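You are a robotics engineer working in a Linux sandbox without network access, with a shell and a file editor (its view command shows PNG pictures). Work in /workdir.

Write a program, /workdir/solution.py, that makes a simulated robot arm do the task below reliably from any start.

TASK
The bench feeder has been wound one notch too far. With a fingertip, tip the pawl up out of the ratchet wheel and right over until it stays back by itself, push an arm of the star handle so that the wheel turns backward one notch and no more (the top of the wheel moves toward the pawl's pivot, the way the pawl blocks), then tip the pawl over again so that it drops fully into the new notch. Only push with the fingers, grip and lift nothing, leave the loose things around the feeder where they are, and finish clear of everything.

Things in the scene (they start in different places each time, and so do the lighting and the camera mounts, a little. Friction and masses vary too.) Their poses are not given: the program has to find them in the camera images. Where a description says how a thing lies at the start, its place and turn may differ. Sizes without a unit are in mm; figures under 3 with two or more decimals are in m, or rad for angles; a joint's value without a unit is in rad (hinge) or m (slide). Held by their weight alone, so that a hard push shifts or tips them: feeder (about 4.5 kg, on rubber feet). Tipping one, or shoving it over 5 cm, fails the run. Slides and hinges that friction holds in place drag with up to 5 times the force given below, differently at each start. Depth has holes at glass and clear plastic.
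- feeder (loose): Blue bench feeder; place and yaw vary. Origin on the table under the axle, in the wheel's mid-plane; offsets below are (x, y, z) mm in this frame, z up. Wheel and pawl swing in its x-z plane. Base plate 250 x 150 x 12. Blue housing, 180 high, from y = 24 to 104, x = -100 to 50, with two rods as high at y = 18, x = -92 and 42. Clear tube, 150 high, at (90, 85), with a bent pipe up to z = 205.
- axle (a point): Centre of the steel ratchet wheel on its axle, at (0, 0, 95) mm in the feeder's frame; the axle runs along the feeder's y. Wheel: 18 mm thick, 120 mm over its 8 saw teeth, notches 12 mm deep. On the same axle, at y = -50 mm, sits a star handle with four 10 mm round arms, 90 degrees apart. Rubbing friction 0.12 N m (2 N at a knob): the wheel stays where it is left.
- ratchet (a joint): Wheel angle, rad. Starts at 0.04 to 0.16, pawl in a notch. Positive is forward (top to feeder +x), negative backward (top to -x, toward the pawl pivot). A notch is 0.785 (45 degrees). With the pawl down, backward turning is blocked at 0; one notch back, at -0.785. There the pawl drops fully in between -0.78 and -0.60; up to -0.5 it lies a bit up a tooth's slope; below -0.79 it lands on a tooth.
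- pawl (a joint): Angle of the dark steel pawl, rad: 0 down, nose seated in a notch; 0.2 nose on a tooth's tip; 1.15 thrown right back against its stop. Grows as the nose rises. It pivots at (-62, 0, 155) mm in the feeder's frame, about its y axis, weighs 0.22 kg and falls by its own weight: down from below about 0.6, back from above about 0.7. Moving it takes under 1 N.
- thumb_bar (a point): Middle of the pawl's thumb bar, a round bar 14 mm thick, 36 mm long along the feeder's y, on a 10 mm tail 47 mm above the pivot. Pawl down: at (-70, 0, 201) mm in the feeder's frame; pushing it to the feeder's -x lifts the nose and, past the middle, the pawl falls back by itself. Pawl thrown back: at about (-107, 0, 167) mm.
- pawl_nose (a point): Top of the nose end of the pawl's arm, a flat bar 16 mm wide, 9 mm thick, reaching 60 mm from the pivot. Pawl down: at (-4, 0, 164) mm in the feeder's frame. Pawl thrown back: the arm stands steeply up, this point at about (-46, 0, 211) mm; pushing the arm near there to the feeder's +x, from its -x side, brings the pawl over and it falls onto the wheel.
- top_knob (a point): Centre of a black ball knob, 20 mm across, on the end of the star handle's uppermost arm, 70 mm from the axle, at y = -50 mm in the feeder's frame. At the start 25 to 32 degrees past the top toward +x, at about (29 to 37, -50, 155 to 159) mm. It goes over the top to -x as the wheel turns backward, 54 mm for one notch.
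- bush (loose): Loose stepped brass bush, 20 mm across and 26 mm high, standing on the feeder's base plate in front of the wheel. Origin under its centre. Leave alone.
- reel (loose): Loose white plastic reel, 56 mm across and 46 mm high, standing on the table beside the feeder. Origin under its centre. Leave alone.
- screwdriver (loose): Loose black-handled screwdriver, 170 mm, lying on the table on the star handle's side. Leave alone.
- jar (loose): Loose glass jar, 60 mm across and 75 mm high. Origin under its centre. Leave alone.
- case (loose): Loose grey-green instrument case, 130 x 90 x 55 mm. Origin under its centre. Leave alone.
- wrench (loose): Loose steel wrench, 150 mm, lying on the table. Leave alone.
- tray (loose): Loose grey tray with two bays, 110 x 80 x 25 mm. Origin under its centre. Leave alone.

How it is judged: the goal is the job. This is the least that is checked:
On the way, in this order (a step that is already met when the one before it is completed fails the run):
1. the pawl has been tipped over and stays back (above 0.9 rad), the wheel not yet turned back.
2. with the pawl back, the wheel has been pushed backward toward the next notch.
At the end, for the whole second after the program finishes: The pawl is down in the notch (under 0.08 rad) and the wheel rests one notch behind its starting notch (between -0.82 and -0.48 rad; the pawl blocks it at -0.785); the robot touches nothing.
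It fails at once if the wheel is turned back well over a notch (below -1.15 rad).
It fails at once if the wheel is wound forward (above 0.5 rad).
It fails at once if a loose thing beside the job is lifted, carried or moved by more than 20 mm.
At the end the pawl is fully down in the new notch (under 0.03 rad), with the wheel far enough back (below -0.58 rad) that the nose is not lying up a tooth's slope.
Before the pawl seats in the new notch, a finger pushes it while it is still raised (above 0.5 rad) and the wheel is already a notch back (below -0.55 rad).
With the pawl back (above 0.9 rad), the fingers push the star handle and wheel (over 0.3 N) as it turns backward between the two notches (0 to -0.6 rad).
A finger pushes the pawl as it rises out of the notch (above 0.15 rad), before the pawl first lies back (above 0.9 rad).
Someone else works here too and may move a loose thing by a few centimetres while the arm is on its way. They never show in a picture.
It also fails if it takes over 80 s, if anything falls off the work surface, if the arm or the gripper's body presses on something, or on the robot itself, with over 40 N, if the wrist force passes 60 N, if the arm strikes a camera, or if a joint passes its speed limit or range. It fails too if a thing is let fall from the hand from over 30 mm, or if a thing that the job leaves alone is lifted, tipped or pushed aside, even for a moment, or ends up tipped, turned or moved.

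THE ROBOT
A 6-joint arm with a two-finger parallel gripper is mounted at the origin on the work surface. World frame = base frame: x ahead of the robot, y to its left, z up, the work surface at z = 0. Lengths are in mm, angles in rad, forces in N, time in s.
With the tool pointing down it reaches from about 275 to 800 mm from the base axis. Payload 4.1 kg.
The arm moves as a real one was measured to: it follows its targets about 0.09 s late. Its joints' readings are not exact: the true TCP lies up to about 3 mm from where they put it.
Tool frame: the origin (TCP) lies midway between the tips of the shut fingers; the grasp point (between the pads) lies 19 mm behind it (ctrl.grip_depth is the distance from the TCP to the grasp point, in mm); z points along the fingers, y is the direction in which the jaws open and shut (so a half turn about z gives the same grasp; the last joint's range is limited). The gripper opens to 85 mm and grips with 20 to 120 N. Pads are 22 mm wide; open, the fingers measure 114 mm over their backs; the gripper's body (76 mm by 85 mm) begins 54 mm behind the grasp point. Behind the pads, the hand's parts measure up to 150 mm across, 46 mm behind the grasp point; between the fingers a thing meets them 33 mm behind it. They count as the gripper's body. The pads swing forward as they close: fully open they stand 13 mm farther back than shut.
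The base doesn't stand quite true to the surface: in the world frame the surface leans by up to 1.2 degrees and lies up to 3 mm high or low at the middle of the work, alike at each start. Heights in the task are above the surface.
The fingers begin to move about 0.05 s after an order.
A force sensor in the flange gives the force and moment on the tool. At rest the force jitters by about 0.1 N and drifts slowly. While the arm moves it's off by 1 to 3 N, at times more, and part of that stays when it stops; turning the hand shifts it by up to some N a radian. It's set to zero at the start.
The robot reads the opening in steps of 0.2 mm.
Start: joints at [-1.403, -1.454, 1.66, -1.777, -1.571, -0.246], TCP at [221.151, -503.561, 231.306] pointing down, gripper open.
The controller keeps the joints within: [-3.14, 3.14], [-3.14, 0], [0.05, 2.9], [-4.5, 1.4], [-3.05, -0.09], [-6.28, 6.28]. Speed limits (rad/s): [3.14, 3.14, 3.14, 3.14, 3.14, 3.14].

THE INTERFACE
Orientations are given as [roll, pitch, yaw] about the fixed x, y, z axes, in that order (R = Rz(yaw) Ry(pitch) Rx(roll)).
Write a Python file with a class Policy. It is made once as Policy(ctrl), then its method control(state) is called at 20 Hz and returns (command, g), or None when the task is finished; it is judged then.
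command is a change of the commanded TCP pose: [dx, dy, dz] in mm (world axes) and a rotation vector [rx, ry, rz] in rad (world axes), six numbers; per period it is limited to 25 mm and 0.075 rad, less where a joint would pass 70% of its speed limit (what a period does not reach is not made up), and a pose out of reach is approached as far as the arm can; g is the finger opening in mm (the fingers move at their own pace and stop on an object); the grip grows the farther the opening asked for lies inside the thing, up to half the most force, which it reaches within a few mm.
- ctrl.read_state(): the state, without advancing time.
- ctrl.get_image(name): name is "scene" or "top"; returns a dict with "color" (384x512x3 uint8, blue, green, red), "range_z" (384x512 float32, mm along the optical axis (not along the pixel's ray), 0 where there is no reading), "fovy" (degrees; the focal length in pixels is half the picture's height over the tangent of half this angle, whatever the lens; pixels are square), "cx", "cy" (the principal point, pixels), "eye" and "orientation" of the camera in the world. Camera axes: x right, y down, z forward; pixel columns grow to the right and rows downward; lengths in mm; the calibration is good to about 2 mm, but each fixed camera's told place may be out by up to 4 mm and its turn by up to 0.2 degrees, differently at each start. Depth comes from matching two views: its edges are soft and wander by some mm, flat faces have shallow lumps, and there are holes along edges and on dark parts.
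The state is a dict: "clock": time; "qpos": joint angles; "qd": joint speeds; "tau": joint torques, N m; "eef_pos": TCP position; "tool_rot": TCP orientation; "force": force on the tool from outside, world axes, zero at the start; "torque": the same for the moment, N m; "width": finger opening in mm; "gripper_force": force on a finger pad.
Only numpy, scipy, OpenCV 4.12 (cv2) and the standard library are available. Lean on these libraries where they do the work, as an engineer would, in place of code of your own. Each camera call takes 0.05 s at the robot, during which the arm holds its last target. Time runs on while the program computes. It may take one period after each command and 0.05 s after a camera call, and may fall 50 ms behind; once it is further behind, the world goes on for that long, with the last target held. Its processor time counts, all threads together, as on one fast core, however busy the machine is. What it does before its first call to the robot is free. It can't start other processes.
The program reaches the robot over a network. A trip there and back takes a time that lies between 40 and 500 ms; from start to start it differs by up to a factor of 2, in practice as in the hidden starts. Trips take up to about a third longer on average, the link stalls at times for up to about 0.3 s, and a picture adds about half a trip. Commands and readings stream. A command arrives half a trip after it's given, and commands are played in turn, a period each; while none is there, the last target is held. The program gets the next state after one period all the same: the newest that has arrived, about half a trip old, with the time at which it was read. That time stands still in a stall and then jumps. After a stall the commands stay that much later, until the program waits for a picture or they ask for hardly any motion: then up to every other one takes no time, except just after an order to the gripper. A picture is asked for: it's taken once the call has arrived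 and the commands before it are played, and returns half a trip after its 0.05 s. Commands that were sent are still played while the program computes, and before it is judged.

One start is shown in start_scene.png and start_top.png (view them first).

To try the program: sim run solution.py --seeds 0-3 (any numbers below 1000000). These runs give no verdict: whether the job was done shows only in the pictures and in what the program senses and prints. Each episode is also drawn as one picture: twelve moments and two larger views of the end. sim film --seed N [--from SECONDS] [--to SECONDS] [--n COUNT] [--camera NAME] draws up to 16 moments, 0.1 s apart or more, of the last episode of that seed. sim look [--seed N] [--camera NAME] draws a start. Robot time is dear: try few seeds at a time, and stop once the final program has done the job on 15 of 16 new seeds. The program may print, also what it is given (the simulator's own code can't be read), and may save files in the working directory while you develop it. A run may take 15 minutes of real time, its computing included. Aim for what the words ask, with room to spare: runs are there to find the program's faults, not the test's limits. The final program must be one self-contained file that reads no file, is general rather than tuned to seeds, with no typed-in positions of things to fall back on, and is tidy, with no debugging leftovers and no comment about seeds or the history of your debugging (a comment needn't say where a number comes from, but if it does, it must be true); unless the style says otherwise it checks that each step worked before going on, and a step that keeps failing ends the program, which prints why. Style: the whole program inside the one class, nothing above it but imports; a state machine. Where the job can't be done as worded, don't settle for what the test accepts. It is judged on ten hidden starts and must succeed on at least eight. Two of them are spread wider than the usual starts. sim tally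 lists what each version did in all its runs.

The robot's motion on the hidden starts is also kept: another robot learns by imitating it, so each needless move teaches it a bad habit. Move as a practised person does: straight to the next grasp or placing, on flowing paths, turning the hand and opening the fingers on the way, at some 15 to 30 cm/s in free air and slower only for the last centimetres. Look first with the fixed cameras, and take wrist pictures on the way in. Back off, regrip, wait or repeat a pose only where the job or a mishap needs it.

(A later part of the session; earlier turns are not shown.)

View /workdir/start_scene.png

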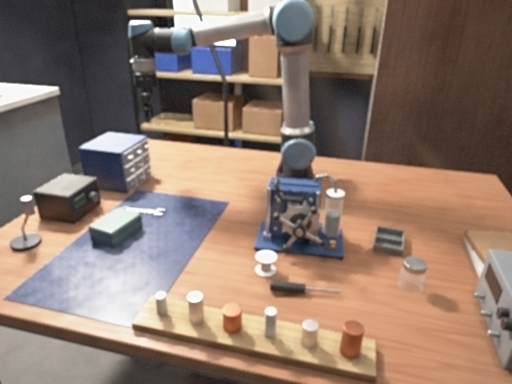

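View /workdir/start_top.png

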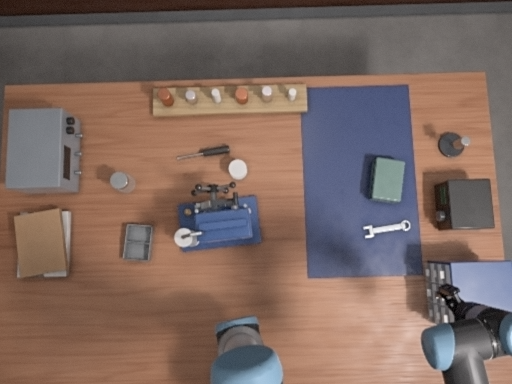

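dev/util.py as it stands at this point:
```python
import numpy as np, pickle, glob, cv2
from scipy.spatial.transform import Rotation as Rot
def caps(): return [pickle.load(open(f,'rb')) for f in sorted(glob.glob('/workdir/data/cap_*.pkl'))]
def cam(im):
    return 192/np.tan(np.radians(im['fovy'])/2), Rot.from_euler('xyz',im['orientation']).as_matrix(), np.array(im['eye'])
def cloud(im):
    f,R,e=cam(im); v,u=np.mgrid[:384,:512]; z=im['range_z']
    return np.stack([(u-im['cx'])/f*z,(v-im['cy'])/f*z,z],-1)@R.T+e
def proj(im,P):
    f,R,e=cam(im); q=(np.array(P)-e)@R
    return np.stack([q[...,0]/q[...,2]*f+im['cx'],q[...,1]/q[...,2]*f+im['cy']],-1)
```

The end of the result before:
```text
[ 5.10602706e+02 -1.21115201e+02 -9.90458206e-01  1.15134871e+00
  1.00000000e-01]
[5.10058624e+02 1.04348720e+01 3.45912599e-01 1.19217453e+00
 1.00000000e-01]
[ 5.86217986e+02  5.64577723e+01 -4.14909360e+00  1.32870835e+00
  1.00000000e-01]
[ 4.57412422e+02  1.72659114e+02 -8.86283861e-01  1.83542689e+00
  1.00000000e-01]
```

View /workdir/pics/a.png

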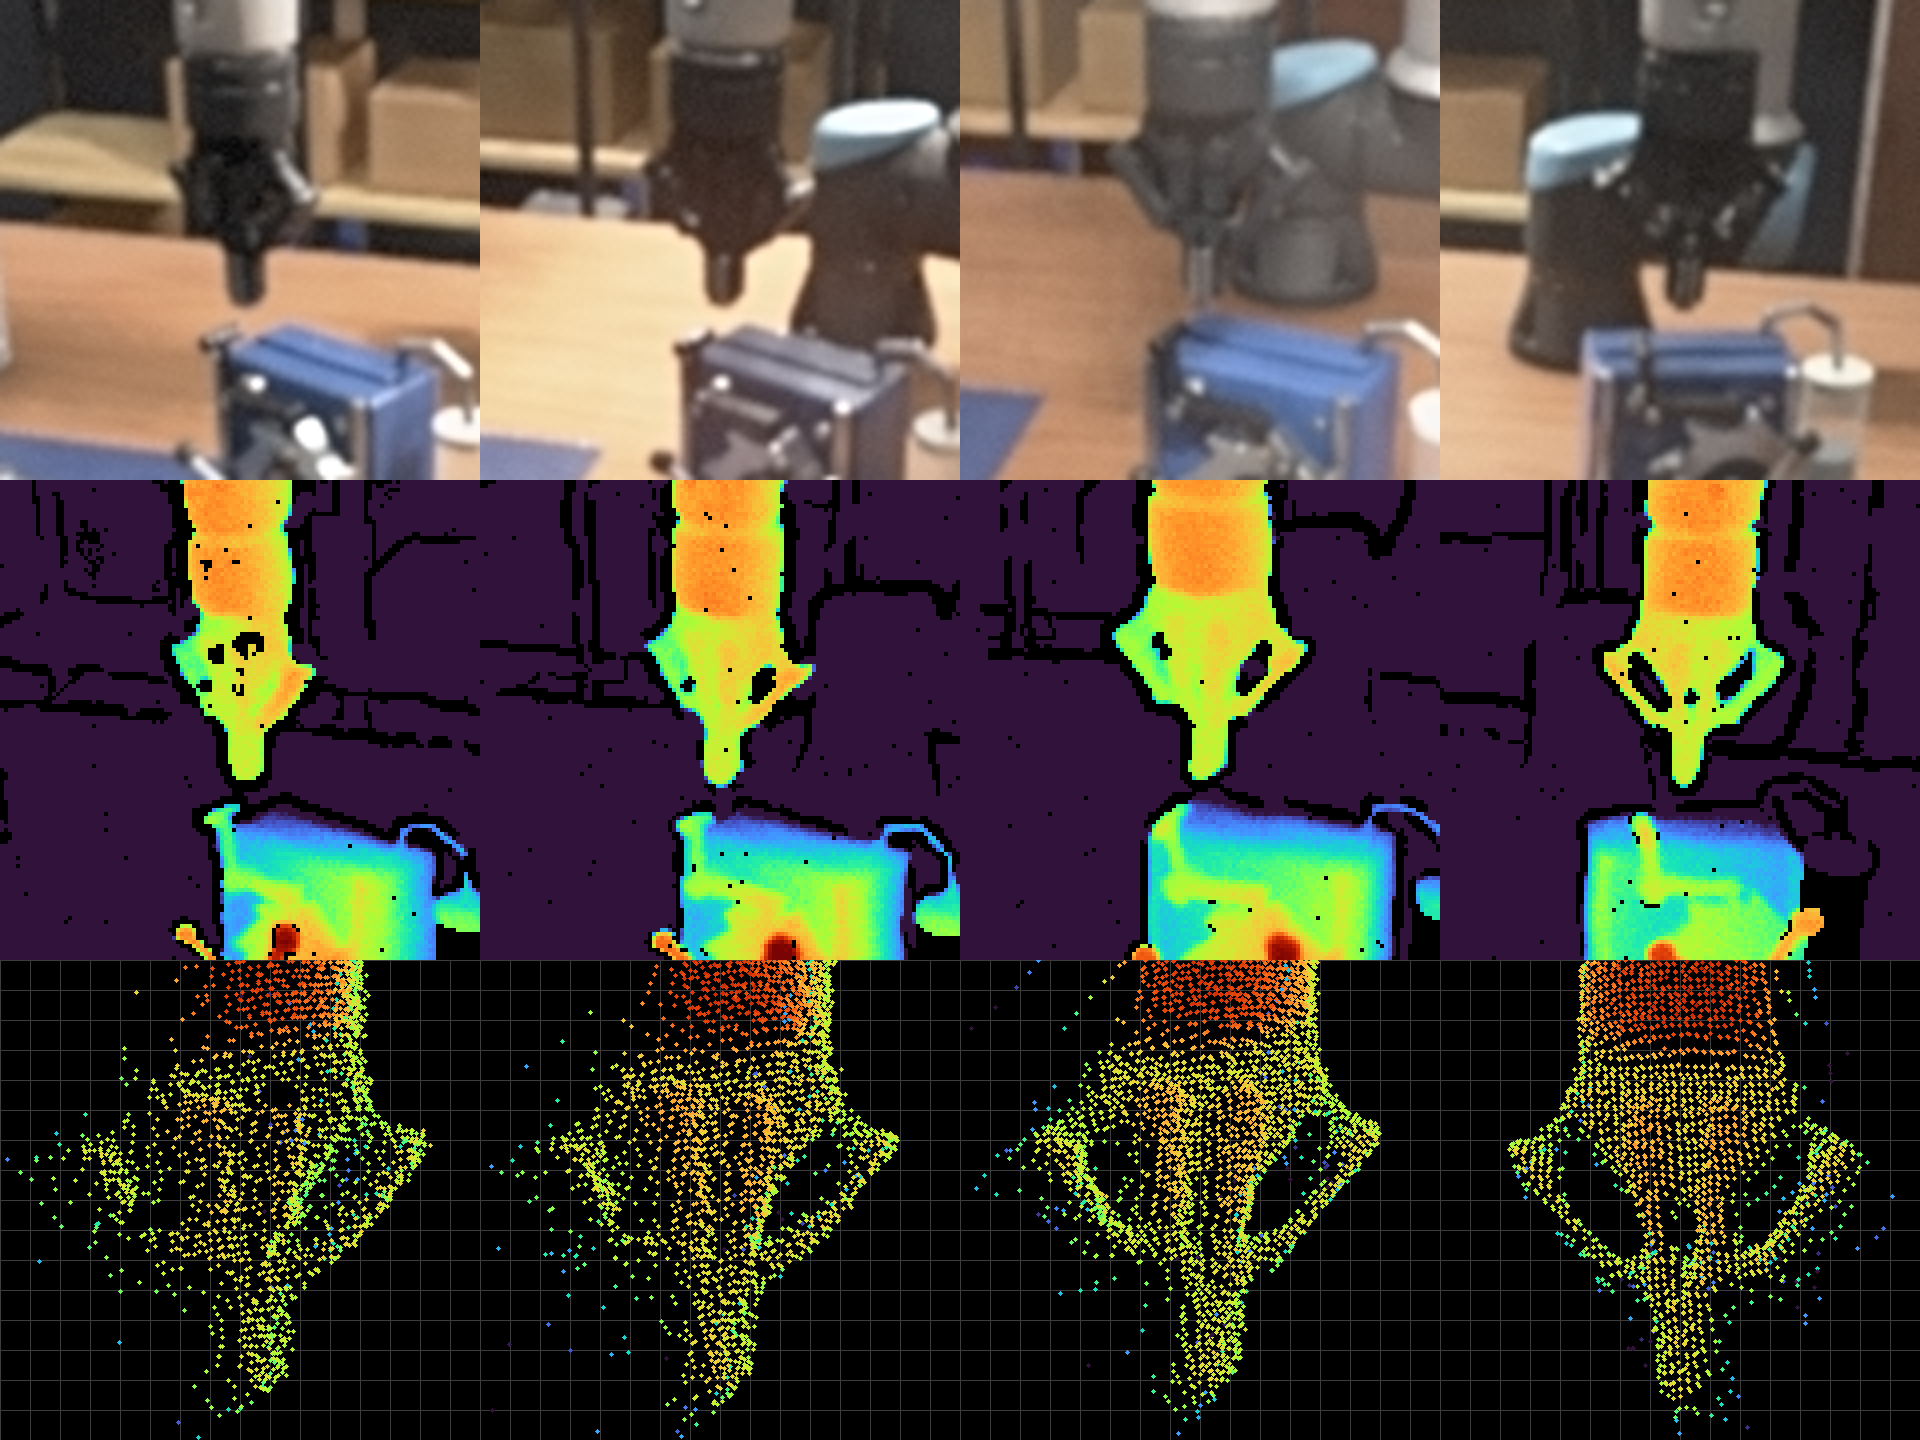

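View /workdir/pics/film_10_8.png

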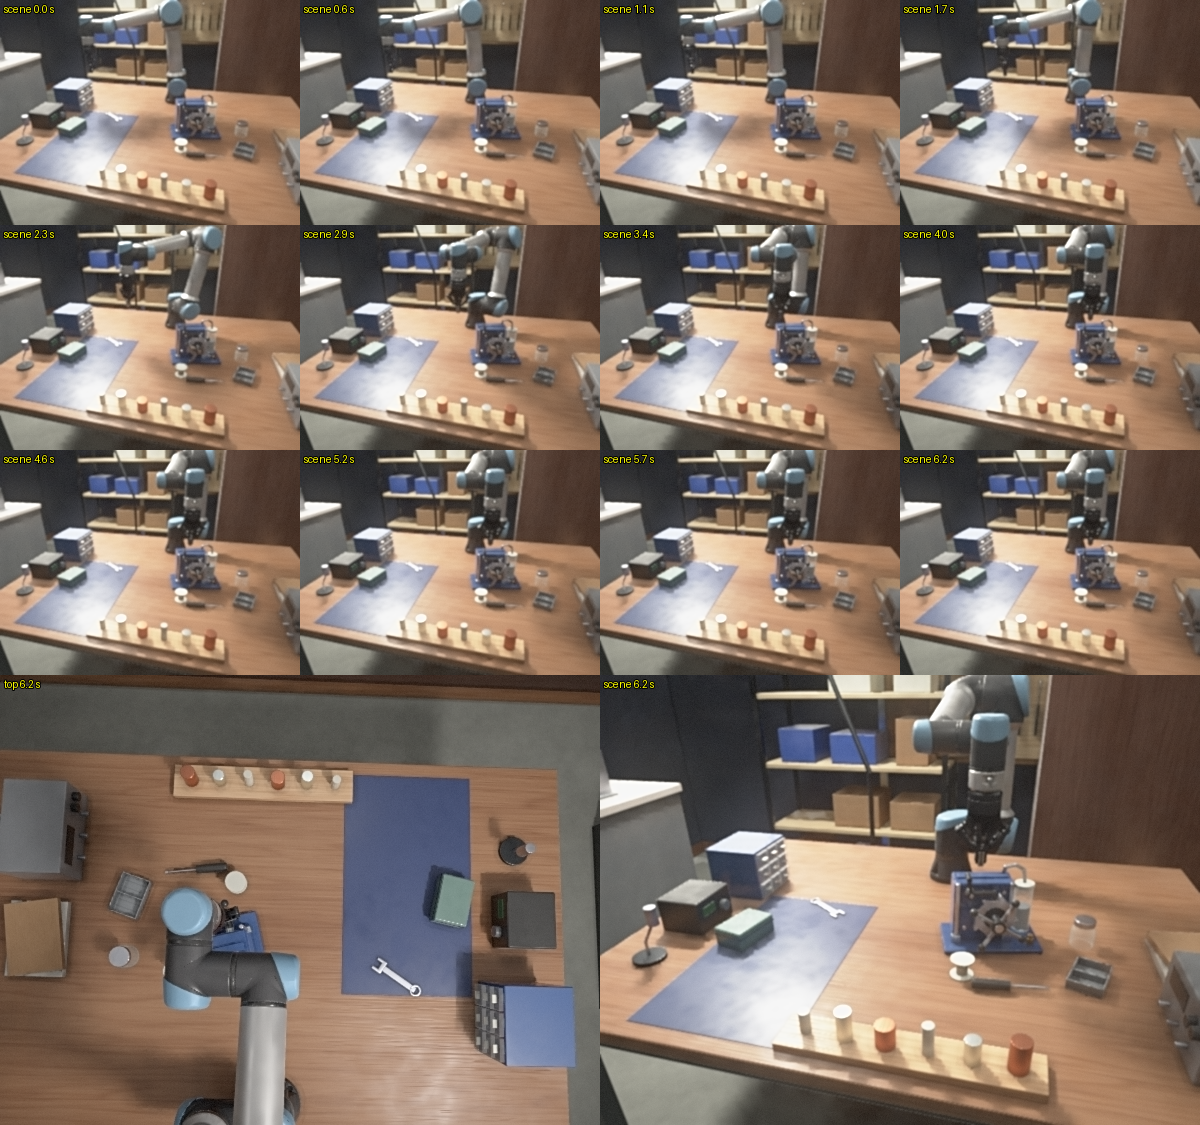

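```bash
cd /workdir; cat > solution.py <<'E'
from collections import Counter, deque

import cv2
import numpy as np
from scipy.interpolate import BPoly
from scipy.ndimage import map_coordinates
from scipy.optimize import least_squares
from scipy.spatial.transform import Rotation, Slerp


class Policy:
    """Lets a ratchet feeder back by one notch, pushing with the shut fingers.

    A state machine: each state looks or queues one flowing move, and names the
    state that runs when that move is over.

    Shapes are signed distance functions fitted to depth pictures. The hand is
    measured in the same pictures as the feeder, so that the errors of the
    camera's mount and of the arm's readings cancel. Waypoints are fingertip
    positions in the feeder's frame. Units: mm, rad, N, s.
    """

    # The feeder and the hand
    STAR_HUB = np.array([0.0, -50.0, 95.0])
    STAR_ARM = 70.0
    KNOB_RADIUS = 10.0
    KNOB_LEAD = np.pi / 8       # top knob's angle from upright at wheel angle 0
    PAWL_PIVOT = np.array([-62.0, 0.0, 155.0])
    HOUSING_MIDDLE = np.array([-25.0, 64.0, 0.0])
    FINGER_BACK = 7.5           # from the TCP to the back of a shut finger

    # The job
    WHEEL_GOAL = -0.69          # middle of the span in which the pawl seats
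    WHEEL_AIM = 0.05            # a larger miss is corrected before the pawl drops
    WHEEL_SPAN = 0.085
    PAWL_BACK = 0.9
    PAWL_DOWN = 0.1
    MAX_TRIES = 4

    # Motion
    PERIOD = 0.05
    TRAVEL_SPEED = 280.0
    NEAR_SPEED = 180.0
    PAWL_SPEED = 70.0
    WHEEL_SPEED = 55.0
    ACCELERATION = 700.0
    CORNER = 22.0
    CLEAR_HEIGHT = 235.0        # above all of the feeder
    PASS_HEIGHT = 188.0         # above the knobs and the housing
    KNOB_GAP = 12.0             # room left beside a knob on the way down
    FORCE_LIMIT = 25.0

    def __init__(self, ctrl):
        cv2.setNumThreads(1)
        self.ctrl = ctrl
        self.body_distance = self.tabulate(self.body_shape, (-170, -110, -20), (170, 170, 240))
        self.hand_distance = self.tabulate(self.hand_shape, (-70, -100, -180), (70, 100, 40))
        self.state = self.survey
        self.steps = deque()
        self.tries = Counter()
        self.target = None          # commanded TCP position
        self.attitude = None        # commanded TCP orientation
        self.rest_force = None      # force reading with nothing touched
        self.guarded = False
        self.lean = None            # tilt of the work surface
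        self.pose = None            # feeder's x, y, z and yaw as the camera has them
        self.hand_errors = []       # TCP as seen less TCP as read, one per picture
        self.wheel = None
        self.pawl = None
        self.push_side = 1          # side of the knob, along x, that the finger is on

    def control(self, state):
        if self.target is None:
            self.target = np.array(state["eef_pos"], float)
            self.attitude = Rotation.from_euler("xyz", state["tool_rot"])
        if self.guarded and np.linalg.norm(state["force"] - self.rest_force) > self.FORCE_LIMIT:
            self.steps.clear()
            self.state = self.escape
        while not self.steps:
            if self.state is None:
                return None
            self.state = self.state()
        position, attitude = self.steps.popleft()
        command = np.r_[position - self.target, (attitude * self.attitude.inv()).as_rotvec()]
        self.target, self.attitude = position, attitude
        return command, 0.0

    # ---------------------------------------------------------------- states

    def survey(self):
        """Find the feeder from above and go to its pawl, shutting the fingers."""
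        if not self.find_feeder():
            return self.survey if self.may_try("find the feeder") else None
        self.move([(-40, 0, self.CLEAR_HEIGHT, self.TRAVEL_SPEED)])
        return self.assess

    def assess(self):
        """With the hand above the feeder, see what remains to be done."""
        if not self.look():
            return self.assess if self.may_try("see the feeder") else None
        self.rest_force = np.array(self.ctrl.read_state()["force"])
        self.guarded = True
        wheel_placed = abs(self.wheel - self.WHEEL_GOAL) < self.WHEEL_SPAN
        if self.pawl > self.PAWL_BACK:
            return self.drop_pawl if wheel_placed else self.turn_wheel
        if wheel_placed and self.pawl < self.PAWL_DOWN:
            print(f"Done: wheel at {self.wheel:.2f} rad, pawl at {self.pawl:.2f} rad.")
            return None
        in_old_notch = self.wheel > -0.15
        return self.throw_pawl if in_old_notch else self.turn_wheel

    def throw_pawl(self):
        """Come down beside the thumb bar and sweep it back past the balance point."""
        if not self.may_try("tip the pawl back"):
            return self.give_up
        self.move([(-38, 0, 190, self.NEAR_SPEED),
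                   (-68, 0, 188, self.PAWL_SPEED),
                   (-93, 0, 183, self.PAWL_SPEED)])
        return self.check_thrown

    def check_thrown(self):
        if self.look() and self.pawl > self.PAWL_BACK:
            return self.turn_wheel
        return self.start_over

    def turn_wheel(self):
        """Pass over the star handle, come down behind its top knob and push that."""
        if not self.may_try("turn the wheel to the notch"):
            return self.give_up
        self.push_side = 1 if self.wheel > self.WHEEL_GOAL else -1
        x, y, z = self.knob_contact(self.wheel) + (self.push_side * self.KNOB_GAP, 0, 0)
        tip = self.fingertip()
        path = []
        if tip[2] < self.CLEAR_HEIGHT - 10:
            path += [(tip[0] + 8, y, self.PASS_HEIGHT, self.NEAR_SPEED),
                     (x + self.push_side * 4, y, self.PASS_HEIGHT, self.NEAR_SPEED)]
        else:
            path += [(x, y, self.CLEAR_HEIGHT, self.NEAR_SPEED)]
        self.move(path + [(x, y, z, self.NEAR_SPEED)] + self.knob_arc(np.zeros(3)))
        return self.check_wheel

    def check_wheel(self):
        """With the finger still at the knob, push on if the wheel has stopped short."""
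        if not self.look():
            return self.start_over
        short = self.push_side * (self.wheel - self.WHEEL_GOAL)
        if short < -self.WHEEL_AIM:
            self.rise()
            return self.turn_wheel
        if self.pawl < self.PAWL_BACK or short > 0.3:
            return self.start_over
        if short < self.WHEEL_AIM:
            return self.drop_pawl
        if not self.may_try("turn the wheel to the notch"):
            return self.give_up
        self.move(self.knob_arc(self.fingertip() - self.knob_contact(self.wheel)))
        return self.check_wheel

    def drop_pawl(self):
        """Go round behind the pawl's raised arm, push it over and leave upward."""
        if not self.may_try("tip the pawl into the notch"):
            return self.give_up
        x, y, z = self.fingertip()
        if z < self.CLEAR_HEIGHT - 10:
            path = [(x + self.push_side * 9, y, z + 10, self.NEAR_SPEED),
                    (x + self.push_side * 4, y, self.PASS_HEIGHT, self.NEAR_SPEED),
                    (-82, y + 8, self.PASS_HEIGHT, self.NEAR_SPEED)]
        else:
            path = [(-86, 0, self.CLEAR_HEIGHT, self.NEAR_SPEED)]
        self.move(path + [(-86, 0, self.PASS_HEIGHT, self.NEAR_SPEED),
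                          (-36, 0, 186, self.PAWL_SPEED),
                          (-20, 0, 186, self.PAWL_SPEED),
                          (-20, 0, self.CLEAR_HEIGHT + 20, self.NEAR_SPEED)])
        return self.assess

    def start_over(self):
        """After a step that did not work, return above the pawl for a clear look."""
        x, y, z = self.fingertip()
        self.move(self.way_up() + [(-40, 0, self.CLEAR_HEIGHT, self.NEAR_SPEED)])
        return self.assess

    def escape(self):
        """Something resists far more than the job should: ease off it."""
        self.guarded = False
        state = self.ctrl.read_state()
        force = state["force"] - self.rest_force
        eased = state["eef_pos"] + 6 * force / max(np.linalg.norm(force), 1.0)
        self.move([(*self.to_feeder(eased + self.hand_error(), self.pose), self.NEAR_SPEED)])
        return self.start_over if self.may_try("move without being blocked") else self.give_up

    def give_up(self):
        self.rise()
        return None

    def may_try(self, step):
        self.tries[step] += 1
        if self.tries[step] > self.MAX_TRIES:
            print(f"Stopped: failed repeatedly to {step}.")
        return self.tries[step] <= self.MAX_TRIES

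    # ---------------------------------------------------------------- motion

    def knob_contact(self, wheel):
        """Fingertip position that lays the back of a finger against the top knob."""
        angle = wheel + self.KNOB_LEAD
        knob = self.STAR_HUB + self.STAR_ARM * np.array([np.sin(angle), 0, np.cos(angle)])
        return knob + (self.push_side * (self.KNOB_RADIUS + self.FINGER_BACK), 0, -10)

    def knob_arc(self, shift):
        return [(*(self.knob_contact(wheel) + shift), self.WHEEL_SPEED)
                for wheel in np.linspace(self.wheel, self.WHEEL_GOAL, 5)]

    def way_up(self):
        x, y, _ = self.fingertip()
        return [(x, y, self.CLEAR_HEIGHT, self.NEAR_SPEED)]

    def rise(self):
        self.move(self.way_up())

    def fingertip(self):
        return self.to_feeder(self.target + self.hand_error(), self.pose)

    def hand_error(self):
        return np.mean(self.hand_errors, axis=0) if self.hand_errors else np.zeros(3)

    def work_attitude(self):
        """Pointing down with the jaws along the feeder's x, by the lesser wrist turn."""
        swing = np.arctan2(self.pose[1], self.pose[0]) - np.arctan2(self.target[1], self.target[0])
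        carried = Rotation.from_euler("z", swing) * self.attitude
        options = [self.lean * Rotation.from_euler("xz", [np.pi, self.pose[3] + quarter])
                   for quarter in (-np.pi / 2, np.pi / 2)]
        return min(options, key=lambda option: (option * carried.inv()).magnitude())

    def move(self, waypoints):
        """Queue one smooth move, rest to rest, by (x, y, z, speed on the way there)."""
        waypoints = np.array(waypoints, float)
        corners = waypoints[:, :3] @ self.axes(self.pose).T + self.pose[:3] - self.hand_error()
        points, speeds = self.round_corners(np.vstack([self.target, corners]), waypoints[:, 3])
        if len(points) < 3:
            return
        times = self.schedule(points, speeds)
        shares = np.linspace(0, 1, int(np.ceil(times[-1] / self.PERIOD)) + 1)[1:]
        positions = np.column_stack([np.interp(shares * times[-1], times, c) for c in points.T])
        turn = Slerp([0, 1], Rotation.concatenate([self.attitude, self.work_attitude()]))
        self.steps.extend(zip(positions, turn(np.sin(shares * np.pi / 2) ** 2)))
        self.steps.extend([self.steps[-1]] * 2)     # the arm catches up with its target

    def round_corners(self, corners, leg_speeds):
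        """Closely spaced points, with speed limits, on a polyline with blended corners."""
        moving = np.linalg.norm(np.diff(corners, axis=0), axis=1) > 0.5
        corners, leg_speeds = corners[np.r_[True, moving]], leg_speeds[moving]
        legs = np.diff(corners, axis=0)
        cuts = legs * np.minimum(self.CORNER / np.linalg.norm(legs, axis=1), 0.48)[:, None]
        shares = np.linspace(0, 1, 21)[1:]
        points, speeds = [corners[0]], [0.0]
        for i, speed in enumerate(leg_speeds):
            corner, last = corners[i + 1], i == len(legs) - 1
            end = corner if last else corner - cuts[i]
            count = int(np.linalg.norm(end - points[-1]) / 0.5) + 2
            points.extend(np.linspace(points[-1], end, count + 1)[1:])
            speeds.extend([speed] * count)
            if not last:
                blend = BPoly(np.array([end, corner, corner + cuts[i + 1]])[:, None], [0, 1])
                points.extend(blend(shares))
                speeds.extend(speed + shares * (leg_speeds[i + 1] - speed))
        return np.array(points), np.array(speeds)

    def schedule(self, points, speeds):
        """Time of arrival at each point, within the speed and acceleration limits."""
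        chords = np.diff(points, axis=0)
        lengths = np.linalg.norm(chords, axis=1)
        bends = np.linalg.norm(np.diff(chords / lengths[:, None], axis=0), axis=1)
        radii = (lengths[1:] + lengths[:-1]) / 2 / (bends + 1e-9)
        squares = np.minimum(speeds ** 2, np.r_[0, self.ACCELERATION * radii, 0])
        gain = 2 * self.ACCELERATION * np.r_[0, np.cumsum(lengths)]
        squares = np.minimum.accumulate(squares - gain) + gain
        squares = np.minimum.accumulate((squares + gain)[::-1])[::-1] - gain
        speeds = np.sqrt(np.maximum(squares, 0))
        return np.r_[0, np.cumsum(2 * lengths / (speeds[1:] + speeds[:-1]))]

    # ------------------------------------------------------------ perception

    def find_feeder(self):
        """Try the model on every patch in the top view that is like the housing's lid."""
        cloud, valid = self.take_cloud("top")
        plane = self.fit_surface(cloud[::6, ::6][valid[::6, ::6]])
        self.lean = Rotation.align_vectors([[-plane[0], -plane[1], 1]], [[0, 0, 1]])[0]
        height = cloud[..., 2] - cloud[..., :2] @ plane[:2] - plane[2]
        lids = (valid & (abs(height - 177) < 12)).astype(np.uint8)
        lids = cv2.morphologyEx(cv2.medianBlur(lids, 3), cv2.MORPH_OPEN, np.ones((7, 7), np.uint8))
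        count, labels, stats, _ = cv2.connectedComponentsWithStats(lids)
        raised = cloud[valid & (height > 60)]
        found = []
        for label in range(1, count):
            lid = cloud[labels == label][:, :2].astype(np.float32)
            middle, sides, degrees = cv2.minAreaRect(lid)
            if not (110 < max(sides) < 190 and 50 < min(sides) < 125):
                continue
            near = raised[np.linalg.norm(raised[:, :2] - middle, axis=1) < 155][::5]
            for half_turn in (0, np.pi):
                yaw = np.radians(degrees + 90 * (sides[0] < sides[1])) + half_turn
                xy = middle - Rotation.from_euler("z", yaw).apply(self.HOUSING_MIDDLE)[:2]
                pose = self.fit_pose(near, np.r_[xy, xy @ plane[:2] + plane[2], yaw], 3.0)
                found.append((np.sum(abs(self.body_distance(self.to_feeder(near, pose))) < 4), pose))
        if found:
            self.pose = max(found, key=lambda match: match[0])[1]
        return bool(found)

    def look(self):
        """Measure hand, feeder, wheel and pawl in a scene picture; False if unclear."""
        cloud, valid = self.take_cloud("scene")
        points = cloud[valid]
        points = points[np.linalg.norm(points[:, :2] - self.pose[:2], axis=1) < 230]
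        points = self.measure_hand(points)
        if not self.hand_errors or not self.measure_feeder(points):
            return False
        local = self.to_feeder(points, self.pose)
        local = local[self.body_distance(local) > 5]
        hub, pivot = local - self.STAR_HUB, local - self.PAWL_PIVOT
        wheel = self.fit_angle(self.star_shape, hub, 12, 85, np.arange(-1.2, 0.37, 0.05))
        pawl = self.fit_angle(self.pawl_shape, pivot, 20, 68, np.arange(0, 1.2, 0.05))
        if wheel is None or pawl is None:
            return False
        self.wheel, self.pawl = wheel, pawl
        return True

    def measure_hand(self, points):
        """Note where the camera sees the hand, and return the points that are not on it."""
        state = self.ctrl.read_state()
        axes = Rotation.from_euler("xyz", state["tool_rot"]).as_matrix()
        relative = points - state["eef_pos"]
        error = self.hand_error()
        hand = relative[(self.hand_distance((relative - error) @ axes) < 14) & (relative[:, 2] < 155)]
        if len(hand) > 200:
            fit = least_squares(lambda e: self.hand_distance((hand - e) @ axes), error,
                                loss="cauchy", f_scale=2.0, ftol=1e-4)
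            if np.median(abs(fit.fun)) < 3:
                self.hand_errors.append(fit.x)
        return points[self.hand_distance((relative - self.hand_error()) @ axes) > 8]

    def measure_feeder(self, points):
        """Follow the feeder, coarsely first as it may have been moved since the last look."""
        height = self.to_feeder(points, self.pose)[:, 2]
        tall = points[(height > 80) & (height < 185)][::5]
        if len(tall) < 100:
            return False
        pose = self.fit_pose(tall, self.fit_pose(tall, self.pose, 15.0), 4.0)
        if np.mean(abs(self.body_distance(self.to_feeder(tall, pose))) < 5) < 0.5:
            return False
        near = points[abs(self.body_distance(self.to_feeder(points, pose))) < 8]
        self.pose = self.fit_pose(near[::2], pose, 1.5)
        return True

    def take_cloud(self, camera):
        """World point of every pixel, and a mask that leaves out holes and smeared edges."""
        image = self.ctrl.get_image(camera)
        depth = image["range_z"]
        focal = depth.shape[0] / 2 / np.tan(np.radians(image["fovy"]) / 2)
        rows, columns = np.indices(depth.shape)
        rays = np.dstack([(columns - image["cx"]) / focal, (rows - image["cy"]) / focal,
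                          np.ones(depth.shape)])
        mount = np.c_[Rotation.from_euler("xyz", image["orientation"]).as_matrix(), image["eye"]]
        nearest = cv2.erode(np.where(depth > 0, depth, np.float32(1e6)), np.ones((3, 3), np.uint8))
        return cv2.transform(rays * depth[..., None], mount), (depth > 0) & (depth - nearest < 12)

    @staticmethod
    def fit_surface(points):
        """Coefficients of the work surface z = a x + b y + c within the arm's reach."""
        points = points[(abs(points[:, 2]) < 30) & (np.linalg.norm(points[:, :2], axis=1) < 850)]
        design = np.c_[points[:, :2], np.ones(len(points))]
        return least_squares(lambda c: design @ c - points[:, 2], np.zeros(3), lambda c: design.copy(),
                             loss="soft_l1", x_scale="jac", ftol=1e-5).x

    def fit_pose(self, points, guess, slack):
        return least_squares(lambda pose: self.body_distance(self.to_feeder(points, pose)), guess,
                             loss="cauchy", f_scale=slack, x_scale=[1, 1, 1, 0.01],
                             ftol=1e-4, max_nfev=30).x

    @staticmethod
    def fit_angle(shape, points, half_width, reach, candidates):
        """Angle of a part that swings about the points' y axis, or None if it is not seen."""
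        points = points[(abs(points[:, 1]) < half_width) & (np.hypot(points[:, 0], points[:, 2]) < reach)]
        support = [np.sum(abs(shape(points, angle)) < 3) for angle in candidates]
        if max(support) < 20:
            return None
        guess = candidates[np.argmax(support)]
        points = points[shape(points, guess) < 7]
        return least_squares(lambda angle: shape(points, angle[0]), [guess],
                             loss="cauchy", f_scale=2.0, ftol=1e-5).x[0]

    def axes(self, pose):
        c, s = np.cos(pose[3]), np.sin(pose[3])
        return self.lean.as_matrix() @ np.array([[c, -s, 0], [s, c, 0], [0, 0, 1]])

    def to_feeder(self, points, pose):
        return (points - pose[:3]) @ self.axes(pose)

    # ---------------------------------------------------------------- shapes

    def body_shape(self, p):
        """The parts of the feeder that look alike at any wheel and pawl angle."""
        x, y, z = p.T
        about_axle = np.c_[np.hypot(x, z - 95), y]
        return np.min([self.box(p, (-125, -25, 0), (125, 125, 12)),         # base plate
                       self.box(p, (-100, 24, 0), (50, 104, 175)),          # housing
                       self.box(p, (-90, 54, 0), (40, 74, 180)),            # rib on its lid
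                       self.rod(p, (-92, 18, 0), (-92, 18, 172), 5),
                       self.rod(p, (42, 18, 0), (42, 18, 172), 5),
                       self.box(about_axle, (-54, -9), (54, 9)),            # wheel
                       self.box(about_axle, (-8, -50), (8, 24)),            # axle
                       self.box(about_axle, (-14, -60), (14, -40)),         # hub of the star
                       self.box(np.c_[np.hypot(x - 90, y - 85), z], (-26, 142), (26, 150))],  # tube's cap
                      axis=0)

    def star_shape(self, p, wheel):
        """The four arms and knobs, about the hub."""
        x, y, z = p.T
        off_arm = (np.arctan2(x, z) - wheel - self.KNOB_LEAD + np.pi / 4) % (np.pi / 2) - np.pi / 4
        beyond = np.hypot(x, z) * np.cos(off_arm) - self.STAR_ARM
        aside = np.hypot(np.hypot(x, z) * np.sin(off_arm), y)
        return np.minimum(np.hypot(np.maximum(beyond, 0), aside) - 5,
                          np.hypot(beyond, aside) - self.KNOB_RADIUS)

    def pawl_shape(self, p, pawl):
        """The pawl's arm, tail and thumb bar, about its pivot."""
        p = Rotation.from_rotvec([0, pawl, 0]).apply(p)
        return np.min([self.box(p, (0, -8, 0), (60, 8, 9)),
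                       self.rod(p, (0, 0, 0), (-8, 0, 46), 5),
                       self.rod(p, (-8, -13, 46), (-8, 13, 46), 7)], axis=0)

    def hand_shape(self, p):
        """The shut gripper, in the tool frame."""
        across, side = abs(p[:, 0]), np.c_[abs(p[:, 1]), -p[:, 2]]
        links = [((7, 45), (25, 51), 5, 8), ((25, 51), (55, 88), 5, 8),
                 ((55, 88), (31, 108), 6, 10), ((7, 45), (13, 102), 6, 18)]
        parts = [np.maximum(self.rod(side, start, end, radius), across - half_width)
                 for start, end, radius, half_width in links]
        parts += [self.box(p, (-11, -self.FINGER_BACK, -45), (11, self.FINGER_BACK, 0)),
                  self.box(p, (-15, -37, -125), (15, 37, -90)),
                  self.box(np.c_[np.hypot(p[:, 0], p[:, 1]), p[:, 2]], (-38, -300), (38, -122))]
        return np.min(parts, axis=0)

    @staticmethod
    def box(p, low, high):
        outside = np.maximum(low - p, p - high)
        return np.linalg.norm(np.maximum(outside, 0), axis=1) + np.minimum(outside.max(axis=1), 0)

    @staticmethod
    def rod(p, start, end, radius):
        p, axis = p - start, np.subtract(end, start)
        share = np.clip(p @ axis / (axis @ axis), 0, 1)
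        return np.linalg.norm(p - share[:, None] * axis, axis=1) - radius

    @staticmethod
    def tabulate(shape, low, high, pitch=2.0):
        """A fast stand-in for a shape: its distances, interpolated on a grid."""
        grid = np.stack(np.meshgrid(*(np.arange(a, b + pitch, pitch) for a, b in zip(low, high)),
                                    indexing="ij"), axis=-1)
        table = shape(grid.reshape(-1, 3)).reshape(grid.shape[:3])
        return lambda p: map_coordinates(table, ((p - low) / pitch).T, order=1, mode="nearest")
E
cat > dev/off.py <<'E'
from util import *
import sys,time; sys.path.insert(0,'/workdir'); np.set_printoptions(suppress=True,precision=3,linewidth=160)
from solution import Policy
class C:
    def get_image(s,n): return s.im[n]
    def read_state(s): return s.st
c=C(); t=time.time(); p=Policy(c); print('init',time.time()-t)
if __name__=='__main__':
  for f in sorted(glob.glob('/workdir/data/[ch]*.pkl')):
    d=pickle.load(open(f,'rb')); c.im={'top':d['top0']}; t=time.process_time(); print(p.find_feeder(),p.pose,round(time.process_time()-t,3))
    for k,s in (('scene0','st'),('scene1','st'),('h0','s0'),('h1','s1')):
        if k in d:
            p.hand_errors=[np.zeros(3)] if s=='st' else []
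            c.im['scene']=d[k]; c.st=d[s]; t=time.process_time(); ok=p.look(); print('  ',k,ok,p.pose,np.array([p.wheel,p.pawl]),p.hand_error(),round(time.process_time()-t,3))
E
python3 dev/off.py
```

```text
init 2.9391984939575195
False None 0.017
Traceback (most recent call last):
  File "/workdir/dev/off.py", line 14, in <module>
    c.im['scene']=d[k]; c.st=d[s]; t=time.process_time(); ok=p.look(); print('  ',k,ok,p.pose,np.array([p.wheel,p.pawl]),p.hand_error(),round(time.process_time()-t,3))
                                                             ~~~~~~^^
  File "/workdir/solution.py", line 313, in look
    points = points[np.linalg.norm(points[:, :2] - self.pose[:2], axis=1) < 230]
                                                   ~~~~~~~~~^^^^
TypeError: 'NoneType' object is not subscriptable
```

```bash
cd /workdir; cat > dev/t.py <<'E'
from off import *
L=[]
for f in sorted(glob.glob('/workdir/data/[ch]*.pkl')):
    d=pickle.load(open(f,'rb')); c.im={'top':d['top0']}
    cl,valid=p.take_cloud('top'); pl=p.fit_surface(cl[::6,::6][valid[::6,::6]]); print(pl,valid.mean(),abs(cl-cloud(d['top0'])).max())
    h=cl[...,2]-cl[...,:2]@pl[:2]-pl[2]; l=(valid&(abs(h-177)<12)).astype('u1'); print(l.sum())
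E
python3 dev/t.py
```

```text
init 2.2460641860961914
[-0.01   0.007  3.571] 0.8476969401041666 4.547473508864641e-13
1437
[-0.006  0.004  4.091] 0.8595072428385416 4.547473508864641e-13
1444
[-0.009  0.001  2.346] 0.8635304768880209 4.547473508864641e-13
1442
[-0.008  0.004  4.544] 0.8697255452473959 4.547473508864641e-13
1490
[-0.009  0.004  6.623] 0.8669789632161459 4.547473508864641e-13
1502
[-0.01   0.003 -0.019] 0.8549652099609375 4.547473508864641e-13
1478
[-0.009  0.003  3.824] 0.8605194091796875 4.547473508864641e-13
1477
[-0.009  0.     4.789] 0.8582305908203125 4.547473508864641e-13
1514
[-0.006  0.003 -0.502] 0.864044189453125 4.547473508864641e-13
1498
[-0.008  0.004  2.486] 0.8581899007161459 4.547473508864641e-13
1593
```

```bash
cd /workdir; cat >> dev/t.py <<'E'
    l2=cv2.morphologyEx(cv2.medianBlur(l, 3), cv2.MORPH_OPEN, np.ones((7, 7), np.uint8)); n,lab=cv2.connectedComponents(l2)
    for k in range(1,n): print(cv2.minAreaRect(cl[lab==k][:,:2].astype('f4')))
    L.append((l*100+l2*150)[150:290,170:330])
cv2.imwrite('/workdir/pics/a.png',cv2.resize(np.vstack([np.hstack(L[:5]),np.hstack(L[5:])]),None,fx=2,fy=2,interpolation=0))
E
python3 dev/t.py
```

View /workdir/pics/a.png

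```text
init 2.1732962131500244
[-0.01   0.007  3.571] 0.8476969401041666 4.547473508864641e-13
1437
((480.3654479980469, 54.76434326171875), (227.68191528320312, 143.6223907470703), 15.782361030578613)
[-0.006  0.004  4.091] 0.8595072428385416 4.547473508864641e-13
1444
((504.7965393066406, 9.835418701171875), (200.75314331054688, 95.5384750366211), 45.02151870727539)
[-0.009  0.001  2.346] 0.8635304768880209 4.547473508864641e-13
1442
((488.13134765625, -71.39422607421875), (144.08642578125, 141.165771484375), 5.194218635559082)
[-0.008  0.004  4.544] 0.8697255452473959 4.547473508864641e-13
1490
((476.1485290527344, -17.818031311035156), (152.4519500732422, 77.96067810058594), 45.695526123046875)
[-0.009  0.004  6.623] 0.8669789632161459 4.547473508864641e-13
1502
((428.1407470703125, 64.45973205566406), (201.48440551757812, 78.88699340820312), 66.60916900634766)
[-0.01   0.003 -0.019] 0.8549652099609375 4.547473508864641e-13
1478
((458.79876708984375, 9.296455383300781), (173.5436248779297, 80.21954345703125), 69.66741943359375)
[-0.009  0.003  3.824] 0.8605194091796875 4.547473508864641e-13
1477
((442.8719787597656, -120.429443359375), (138.03269958496094, 104.07179260253906), 83.89673614501953)
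[-0.009  0.     4.789] 0.8582305908203125 4.547473508864641e-13
1514
((442.047119140625, 11.944114685058594), (144.82672119140625, 78.68836975097656), 70.07994079589844)
[-0.006  0.003 -0.502] 0.864044189453125 4.547473508864641e-13
1498
((496.5980529785156, 14.868125915527344), (232.34722900390625, 111.36476135253906), 57.71713638305664)
[-0.008  0.004  2.486] 0.8581899007161459 4.547473508864641e-13
1593
((415.58782958984375, 89.00282287597656), (78.6184310913086, 243.30044555664062), 14.5463228225708)
```

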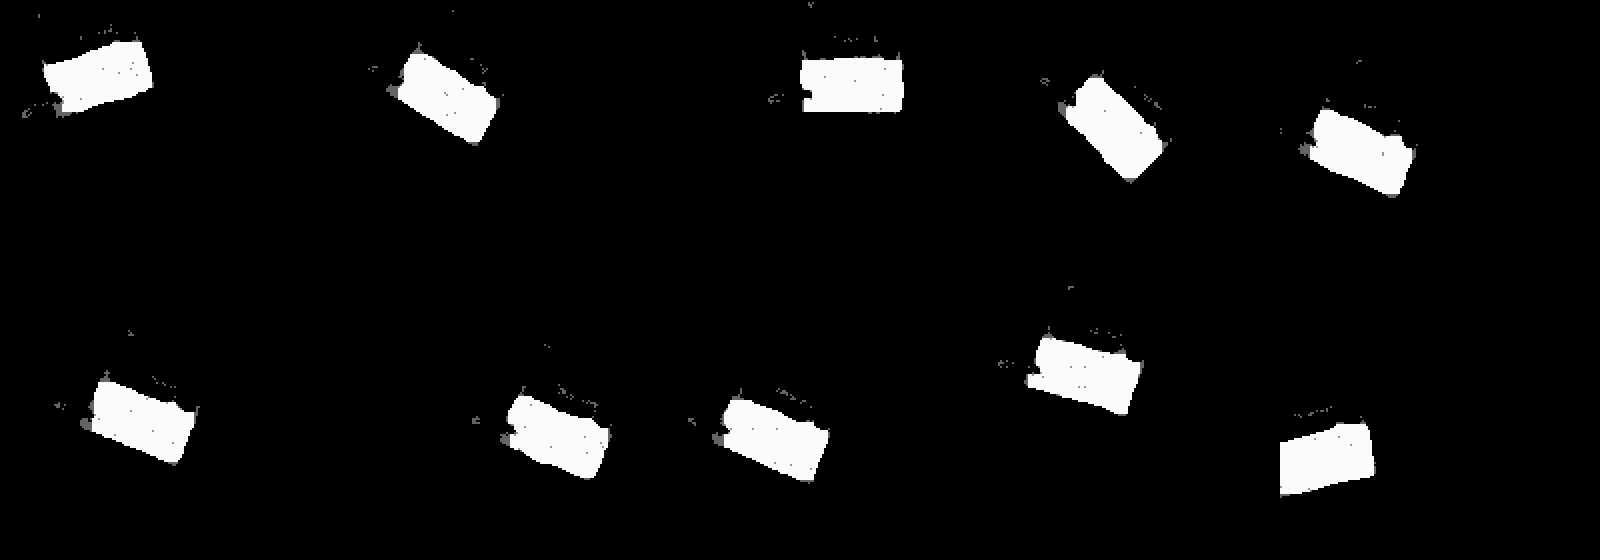

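```bash
cd /workdir; python3 - <<'E'
s=open('solution.py').read()
s=s.replace("""        lids = (valid & (abs(height - 177) < 12)).astype(np.uint8)
        lids = cv2.morphologyEx(cv2.medianBlur(lids, 3), cv2.MORPH_OPEN, np.ones((7, 7), np.uint8))
        count, labels, stats, _ = cv2.connectedComponentsWithStats(lids)
""","""        lid_high = valid & (abs(height - 177) < 12)
        patches = cv2.morphologyEx(cv2.medianBlur(lid_high.astype(np.uint8), 5),
                                   cv2.MORPH_OPEN, np.ones((7, 7), np.uint8))
        count, labels = cv2.connectedComponents(patches)
""").replace("cloud[labels == label][:, :2]","cloud[lid_high & (labels == label)][:, :2]")
open('solution.py','w').write(s)
E
python3 dev/off.py
```

```text
init 2.8665804862976074
True [604.687 115.024  -2.131   1.875] 0.023
   scene0 True [607.066 109.427  -3.118   1.844] [ 0.123 -0.023] [0. 0. 0.] 0.04
   scene1 True [606.829 108.841  -3.311   1.86 ] [ 0.124 -0.024] [0. 0. 0.] 0.046
True [590.482  13.17   -0.287   1.036] 0.018
   scene0 True [596.843  11.387  -5.823   1.061] [0.08  0.014] [0. 0. 0.] 0.041
   scene1 True [596.632  10.831  -5.61    1.05 ] [0.092 0.024] [0. 0. 0.] 0.035
True [586.326 -39.736  -2.89    1.583] 0.018
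   scene0 True [581.53  -38.857  -3.606   1.591] [0.099 0.028] [0. 0. 0.] 0.034
   scene1 True [581.107 -38.97   -3.442   1.589] [0.091 0.029] [0. 0. 0.] 0.035
True [542.013 -40.825  -0.574   0.741] 0.021
   scene0 True [531.751 -43.616   3.171   0.763] [0.151 0.035] [0. 0. 0.] 0.037
   scene1 True [531.879 -43.374   2.81    0.764] [0.183 0.012] [0. 0. 0.] 0.032
True [505.889  85.027   1.941   1.079] 0.018
   scene0 True [506.656  86.042   1.579   1.11 ] [ 0.    -0.027] [0. 0. 0.] 0.035
   scene1 True [506.81   86.043   1.504   1.113] [0.105 0.013] [0. 0. 0.] 0.034
True [531.528  23.954  -4.723   1.182] 0.017
   scene0 True [531.01   25.691   2.961   1.22 ] [ 0.056 -0.013] [0. 0. 0.] 0.038
   scene1 True [530.963  25.88    3.116   1.213] [0.171 0.006] [0. 0. 0.] 0.039
True [ 509.414 -120.227   -0.825    1.213] 0.023
   scene0 True [ 505.585 -118.826   -0.981    1.162] [0.052 0.039] [0. 0. 0.] 0.041
   h0 True [ 505.343 -118.387   -1.131    1.16 ] [ 0.185 -0.078] [-2.265  3.148 -0.282] 0.045
   h1 True [ 505.784 -118.552   -1.21     1.162] [0.19  0.014] [-1.919  2.413 -2.444] 0.042
True [512.46    9.211   0.719   1.142] 0.023
   scene0 True [510.567  11.672  -2.224   1.176] [0.224 0.005] [0. 0. 0.] 0.037
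   h0 True [510.656  11.786  -2.021   1.18 ] [ 0.107 -0.001] [-1.038 -1.209  1.661] 0.047
   h1 True [510.705  11.56   -1.934   1.182] [0.093 0.008] [-2.225 -1.128  0.356] 0.046
True [589.024  57.176  -3.819   1.302] 0.018
   scene0 True [587.906  59.127   1.183   1.301] [ 0.052 -0.029] [0. 0. 0.] 0.045
   h0 True [588.339  59.284   1.21    1.301] [ 0.125 -0.009] [-2.344  1.806  0.296] 0.044
   h1 True [588.636  60.027   0.829   1.305] [0.    0.011] [-1.836  1.772  0.45 ] 0.045
True [458.338 174.188   0.048   1.799] 0.023
   scene0 True [456.65  176.633  -2.411   1.801] [ 0.082 -0.053] [0. 0. 0.] 0.038
   h0 True [456.291 177.086  -2.457   1.803] [ 0.213 -0.054] [-0.996  1.603  0.127] 0.04
   h1 True [456.015 177.16   -2.535   1.807] [0.098 0.08 ] [-1.496  1.358 -0.587] 0.044
```

```bash
cd /workdir; python3 - <<'E'
s=open('solution.py').read()
def sub(a,b,new):
    global s
    i=s.index(a); j=s.index(b,i); s=s[:i]+new+s[j:]
s=s.replace('cloud, valid = self.take_cloud("top")','cloud, _, valid = self.unproject(self.ctrl.get_image("top"))')
sub('    def look(self):','    @staticmethod\n    def fit_surface','''    def look(self):
        """Measure hand, feeder, wheel and pawl in a scene picture; False if unclear."""
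        image = self.ctrl.get_image("scene")
        cloud, valid, sharp = self.unproject(image)
        valid &= np.linalg.norm(cloud[..., :2] - self.pose[:2], axis=2) < 230
        points, sharp = cloud[valid], sharp[valid]
        off_hand = self.measure_hand(points, sharp)
        if not self.hand_errors or not self.measure_feeder(points[sharp & off_hand]):
            return False
        points = self.to_feeder(points[off_hand], self.pose)
        points = points[self.body_distance(points) > 6]
        eye = self.to_feeder(image["eye"], self.pose)
        x, y, z = points.T
        from_axle = np.hypot(x, z - self.STAR_HUB[2])
        from_pivot = np.hypot(x - self.PAWL_PIVOT[0], z - self.PAWL_PIVOT[2])
        on_star = (-65 < y) & (y < -32) & (from_axle < 88) & (z > 18)
        on_pawl = (-22 < y) & (y < 14) & (from_axle > 60) & (from_pivot < 68) & (z > 150)
        wheel = self.fit_angle(self.star_bones, points[on_star], eye, np.arange(-1.2, 0.37, 0.1), 4.0)
        pawl = self.fit_angle(self.pawl_bones, points[on_pawl], eye, np.arange(0, 1.25, 0.1), 0.3)
        if wheel is None or pawl is None:
            return False
        self.wheel, self.pawl = wheel, pawl
        return True

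    def measure_hand(self, points, sharp):
        """Note where the camera sees the hand, and tell which points are not on it."""
        state = self.ctrl.read_state()
        axes = Rotation.from_euler("xyz", state["tool_rot"]).as_matrix()
        points = points - state["eef_pos"]
        near = self.hand_distance((points - self.hand_error()) @ axes) < 14
        hand = points[near & sharp & (points[:, 2] < 155)]
        if len(hand) > 200:
            fit = least_squares(lambda error: self.hand_distance((hand - error) @ axes), np.zeros(3),
                                loss="cauchy", f_scale=2.0, x_scale=3.0, ftol=1e-5)
            if np.median(abs(fit.fun)) < 3:
                self.hand_errors.append(fit.x)
        return self.hand_distance((points - self.hand_error()) @ axes) > 8

    def measure_feeder(self, points):
        """Fit the feeder from where it was and, in case it was moved, from where its lid is."""
        local = self.to_feeder(points, self.pose)
        tall = points[(local[:, 2] > 80) & (local[:, 2] < 190)][::4]
        lid = local[abs(local[:, 2] - 177) < 12]
        if len(lid) < 100:
            return False
        shift = self.axes(self.pose) @ (np.median(lid, axis=0) - self.LID_MIDDLE)
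        poses = [self.fit_pose(tall, guess, 4.0) for guess in (self.pose, self.pose + np.r_[shift, 0])]
        pose = max(poses, key=lambda pose: self.agreement(tall, pose))
        if self.agreement(tall, pose) < 0.55:
            return False
        near = points[abs(self.body_distance(self.to_feeder(points, pose))) < 7]
        self.pose = self.fit_pose(near, pose, 1.5)
        return True

    @staticmethod
    def unproject(image):
        """World point of every pixel, which have a reading, and which are not smeared edges."""
        depth = image["range_z"]
        focal = depth.shape[0] / 2 / np.tan(np.radians(image["fovy"]) / 2)
        rows, columns = np.indices(depth.shape)
        rays = np.dstack([(columns - image["cx"]) / focal, (rows - image["cy"]) / focal,
                          np.ones(depth.shape)])
        mount = np.c_[Rotation.from_euler("xyz", image["orientation"]).as_matrix(), image["eye"]]
        valid = depth > 0
        nearest = cv2.erode(np.where(valid, depth, np.float32(1e6)), np.ones((3, 3), np.uint8))
        return cv2.transform(rays * depth[..., None], mount), valid, valid & (depth - nearest < 12)

''')
sub('    def fit_pose','    def axes','''    def fit_pose(self, points, guess, slack):
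        def misfit(change):
            return self.body_distance(self.to_feeder(points, guess + change))

        return guess + least_squares(misfit, np.zeros(4), loss="cauchy", f_scale=slack,
                                     x_scale=[5, 5, 5, 0.08], ftol=1e-4, max_nfev=30).x

    def agreement(self, points, pose):
        """Share of the points that lie on the feeder's body at this pose."""
        return np.mean(abs(self.body_distance(self.to_feeder(points, pose))) < 4)

    @classmethod
    def fit_angle(cls, bones, points, eye, candidates, play):
        """Angle at which a thin part's centre lines run through its points; None if unseen.

        Thin parts smear along the line of sight, so range counts for less than
        bearing. The part as a whole may shift, the more the larger its play.
        """
        if len(points) < 40:
            return None
        distance = np.linalg.norm(points.mean(axis=0) - eye)

        def flatten(p):
            ranges = np.linalg.norm(p - eye, axis=-1, keepdims=True)
            return (p - eye) / ranges * (distance + 0.35 * (ranges - distance))

        def gaps(seen, angle):
            return np.min([cls.rod(seen, start, end, 0) for start, end in flatten(bones(angle))], axis=0)

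        seen = flatten(points)
        guess = min(candidates, key=lambda angle: np.minimum(gaps(seen, angle), 12).sum())
        seen = seen[gaps(seen, guess) < 14]
        if len(seen) < max(40, len(points) / 2):
            return None
        fit = least_squares(lambda v: np.r_[np.hypot(gaps(seen - v[1:], guess + v[0]), 1), 12 * v[1:] / play],
                            np.zeros(4), x_scale=[0.04, 2, 2, 2], ftol=1e-4)
        return guess + fit.x[0]

''')
sub('    def star_shape','    def hand_shape','''    def star_bones(self, wheel):
        """Centre lines of the four arms."""
        return np.array([(self.STAR_HUB, self.knob(wheel + k * np.pi / 2)) for k in range(4)])

    def knob(self, wheel):
        angle = wheel + self.KNOB_LEAD
        return self.STAR_HUB + self.STAR_ARM * np.array([np.sin(angle), 0, np.cos(angle)])

    def pawl_bones(self, pawl):
        """Centre lines of the pawl's arm, tail and thumb bar."""
        bones = np.array([[(0, 0, 4.5), (58, 0, 4.5)], [(0, 0, 0), (-8, 0, 46)],
                          [(-8, -16, 46), (-8, 16, 46)]])
        return self.PAWL_PIVOT + bones @ Rotation.from_rotvec([0, pawl, 0]).as_matrix()

''')
s=s.replace('''        angle = wheel + self.KNOB_LEAD
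        knob = self.STAR_HUB + self.STAR_ARM * np.array([np.sin(angle), 0, np.cos(angle)])
        return knob + (''','''        return self.knob(wheel) + (''')
s=s.replace('HOUSING_MIDDLE = np.array([-25.0, 64.0, 0.0])','LID_MIDDLE = np.array([-25.0, 64.0, 176.0])').replace('HOUSING_MIDDLE','LID_MIDDLE')
s=s.replace('(np.sum(abs(self.body_distance(self.to_feeder(near, pose))) < 4), pose)','(self.agreement(near, pose), pose)')
s=s.replace("(-54, -9), (54, 9)),            # wheel","(-54, -9), (54, 24)),           # wheel, filled in behind")
open('solution.py','w').write(s)
E
python3 dev/off.py
```

```text
init 3.0503652095794678
True [604.81  114.89   -2.189   1.874] 0.027
   scene0 True [607.013 109.635  -3.125   1.845] [ 0.078 -0.015] [0. 0. 0.] 0.06
   scene1 True [606.494 110.335  -3.347   1.857] [0.078 0.003] [0. 0. 0.] 0.053
True [590.064  12.702  -0.297   1.037] 0.018
   scene0 True [581.489  19.616  -5.438   1.054] [ 0.099 -0.011] [0. 0. 0.] 0.058
   scene1 True [581.874  19.307  -4.985   1.049] [ 0.105 -0.007] [0. 0. 0.] 0.058
True [587.342 -41.778  -2.965   1.582] 0.02
   scene0 True [581.561 -39.154  -3.612   1.592] [0.041 0.031] [0. 0. 0.] 0.059
   scene1 True [581.11  -39.011  -3.506   1.591] [0.032 0.028] [0. 0. 0.] 0.056
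True [541.426 -43.064  -0.653   0.741] 0.025
   scene0 True [531.566 -43.765   3.169   0.759] [0.128 0.017] [0. 0. 0.] 0.058
   scene1 True [531.733 -43.521   2.866   0.762] [0.131 0.001] [0. 0. 0.] 0.053
True [505.484  85.045   1.914   1.083] 0.021
   scene0 True [506.598  85.91    1.474   1.11 ] [0.049 0.004] [0. 0. 0.] 0.053
   scene1 True [506.696  85.986   1.504   1.113] [0.039 0.018] [0. 0. 0.] 0.052
True [531.361  23.674  -4.764   1.182] 0.017
   scene0 True [530.909  25.524   2.9     1.218] [0.122 0.028] [0. 0. 0.] 0.052
   scene1 True [530.954  25.981   3.115   1.215] [0.104 0.019] [0. 0. 0.] 0.053
True [ 508.763 -120.206   -0.897    1.21 ] 0.021
   scene0 True [ 505.587 -118.981   -1.083    1.161] [ 0.115 -0.034] [0. 0. 0.] 0.048
   h0 True [ 505.345 -118.571   -1.152    1.159] [ 0.115 -0.014] [-2.362  3.188 -2.576] 0.061
   h1 True [ 505.545 -118.694   -1.149    1.161] [ 0.118 -0.018] [-1.925  2.413 -2.531] 0.063
True [509.788   7.885   0.549   1.178] 0.019
   scene0 True [510.526  11.725  -2.258   1.177] [0.17  0.027] [0. 0. 0.] 0.058
   h0 True [510.451  11.591  -1.976   1.178] [0.173 0.008] [-1.018 -1.205  2.009] 0.065
   h1 True [510.597  11.568  -1.909   1.18 ] [0.169 0.016] [-2.226 -1.138  0.34 ] 0.06
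True [589.128  56.611  -3.851   1.3  ] 0.017
   scene0 True [587.794  59.09    1.138   1.3  ] [0.07  0.005] [0. 0. 0.] 0.055
   h0 True [588.282  59.295   1.219   1.301] [ 0.077 -0.009] [-2.347  1.812  0.305] 0.064
   h1 True [588.612  59.885   0.851   1.304] [0.08  0.001] [-1.839  1.811  0.508] 0.069
True [458.921 173.875   0.016   1.794] 0.027
   scene0 True [456.512 177.068  -2.417   1.803] [ 0.147 -0.01 ] [0. 0. 0.] 0.056
   h0 True [456.131 176.661  -2.618   1.807] [ 0.146 -0.025] [-0.998  1.61   0.137] 0.059
   h1 True [456.108 176.963  -2.472   1.809] [ 0.152 -0.011] [-1.505  1.355 -0.728] 0.055
```

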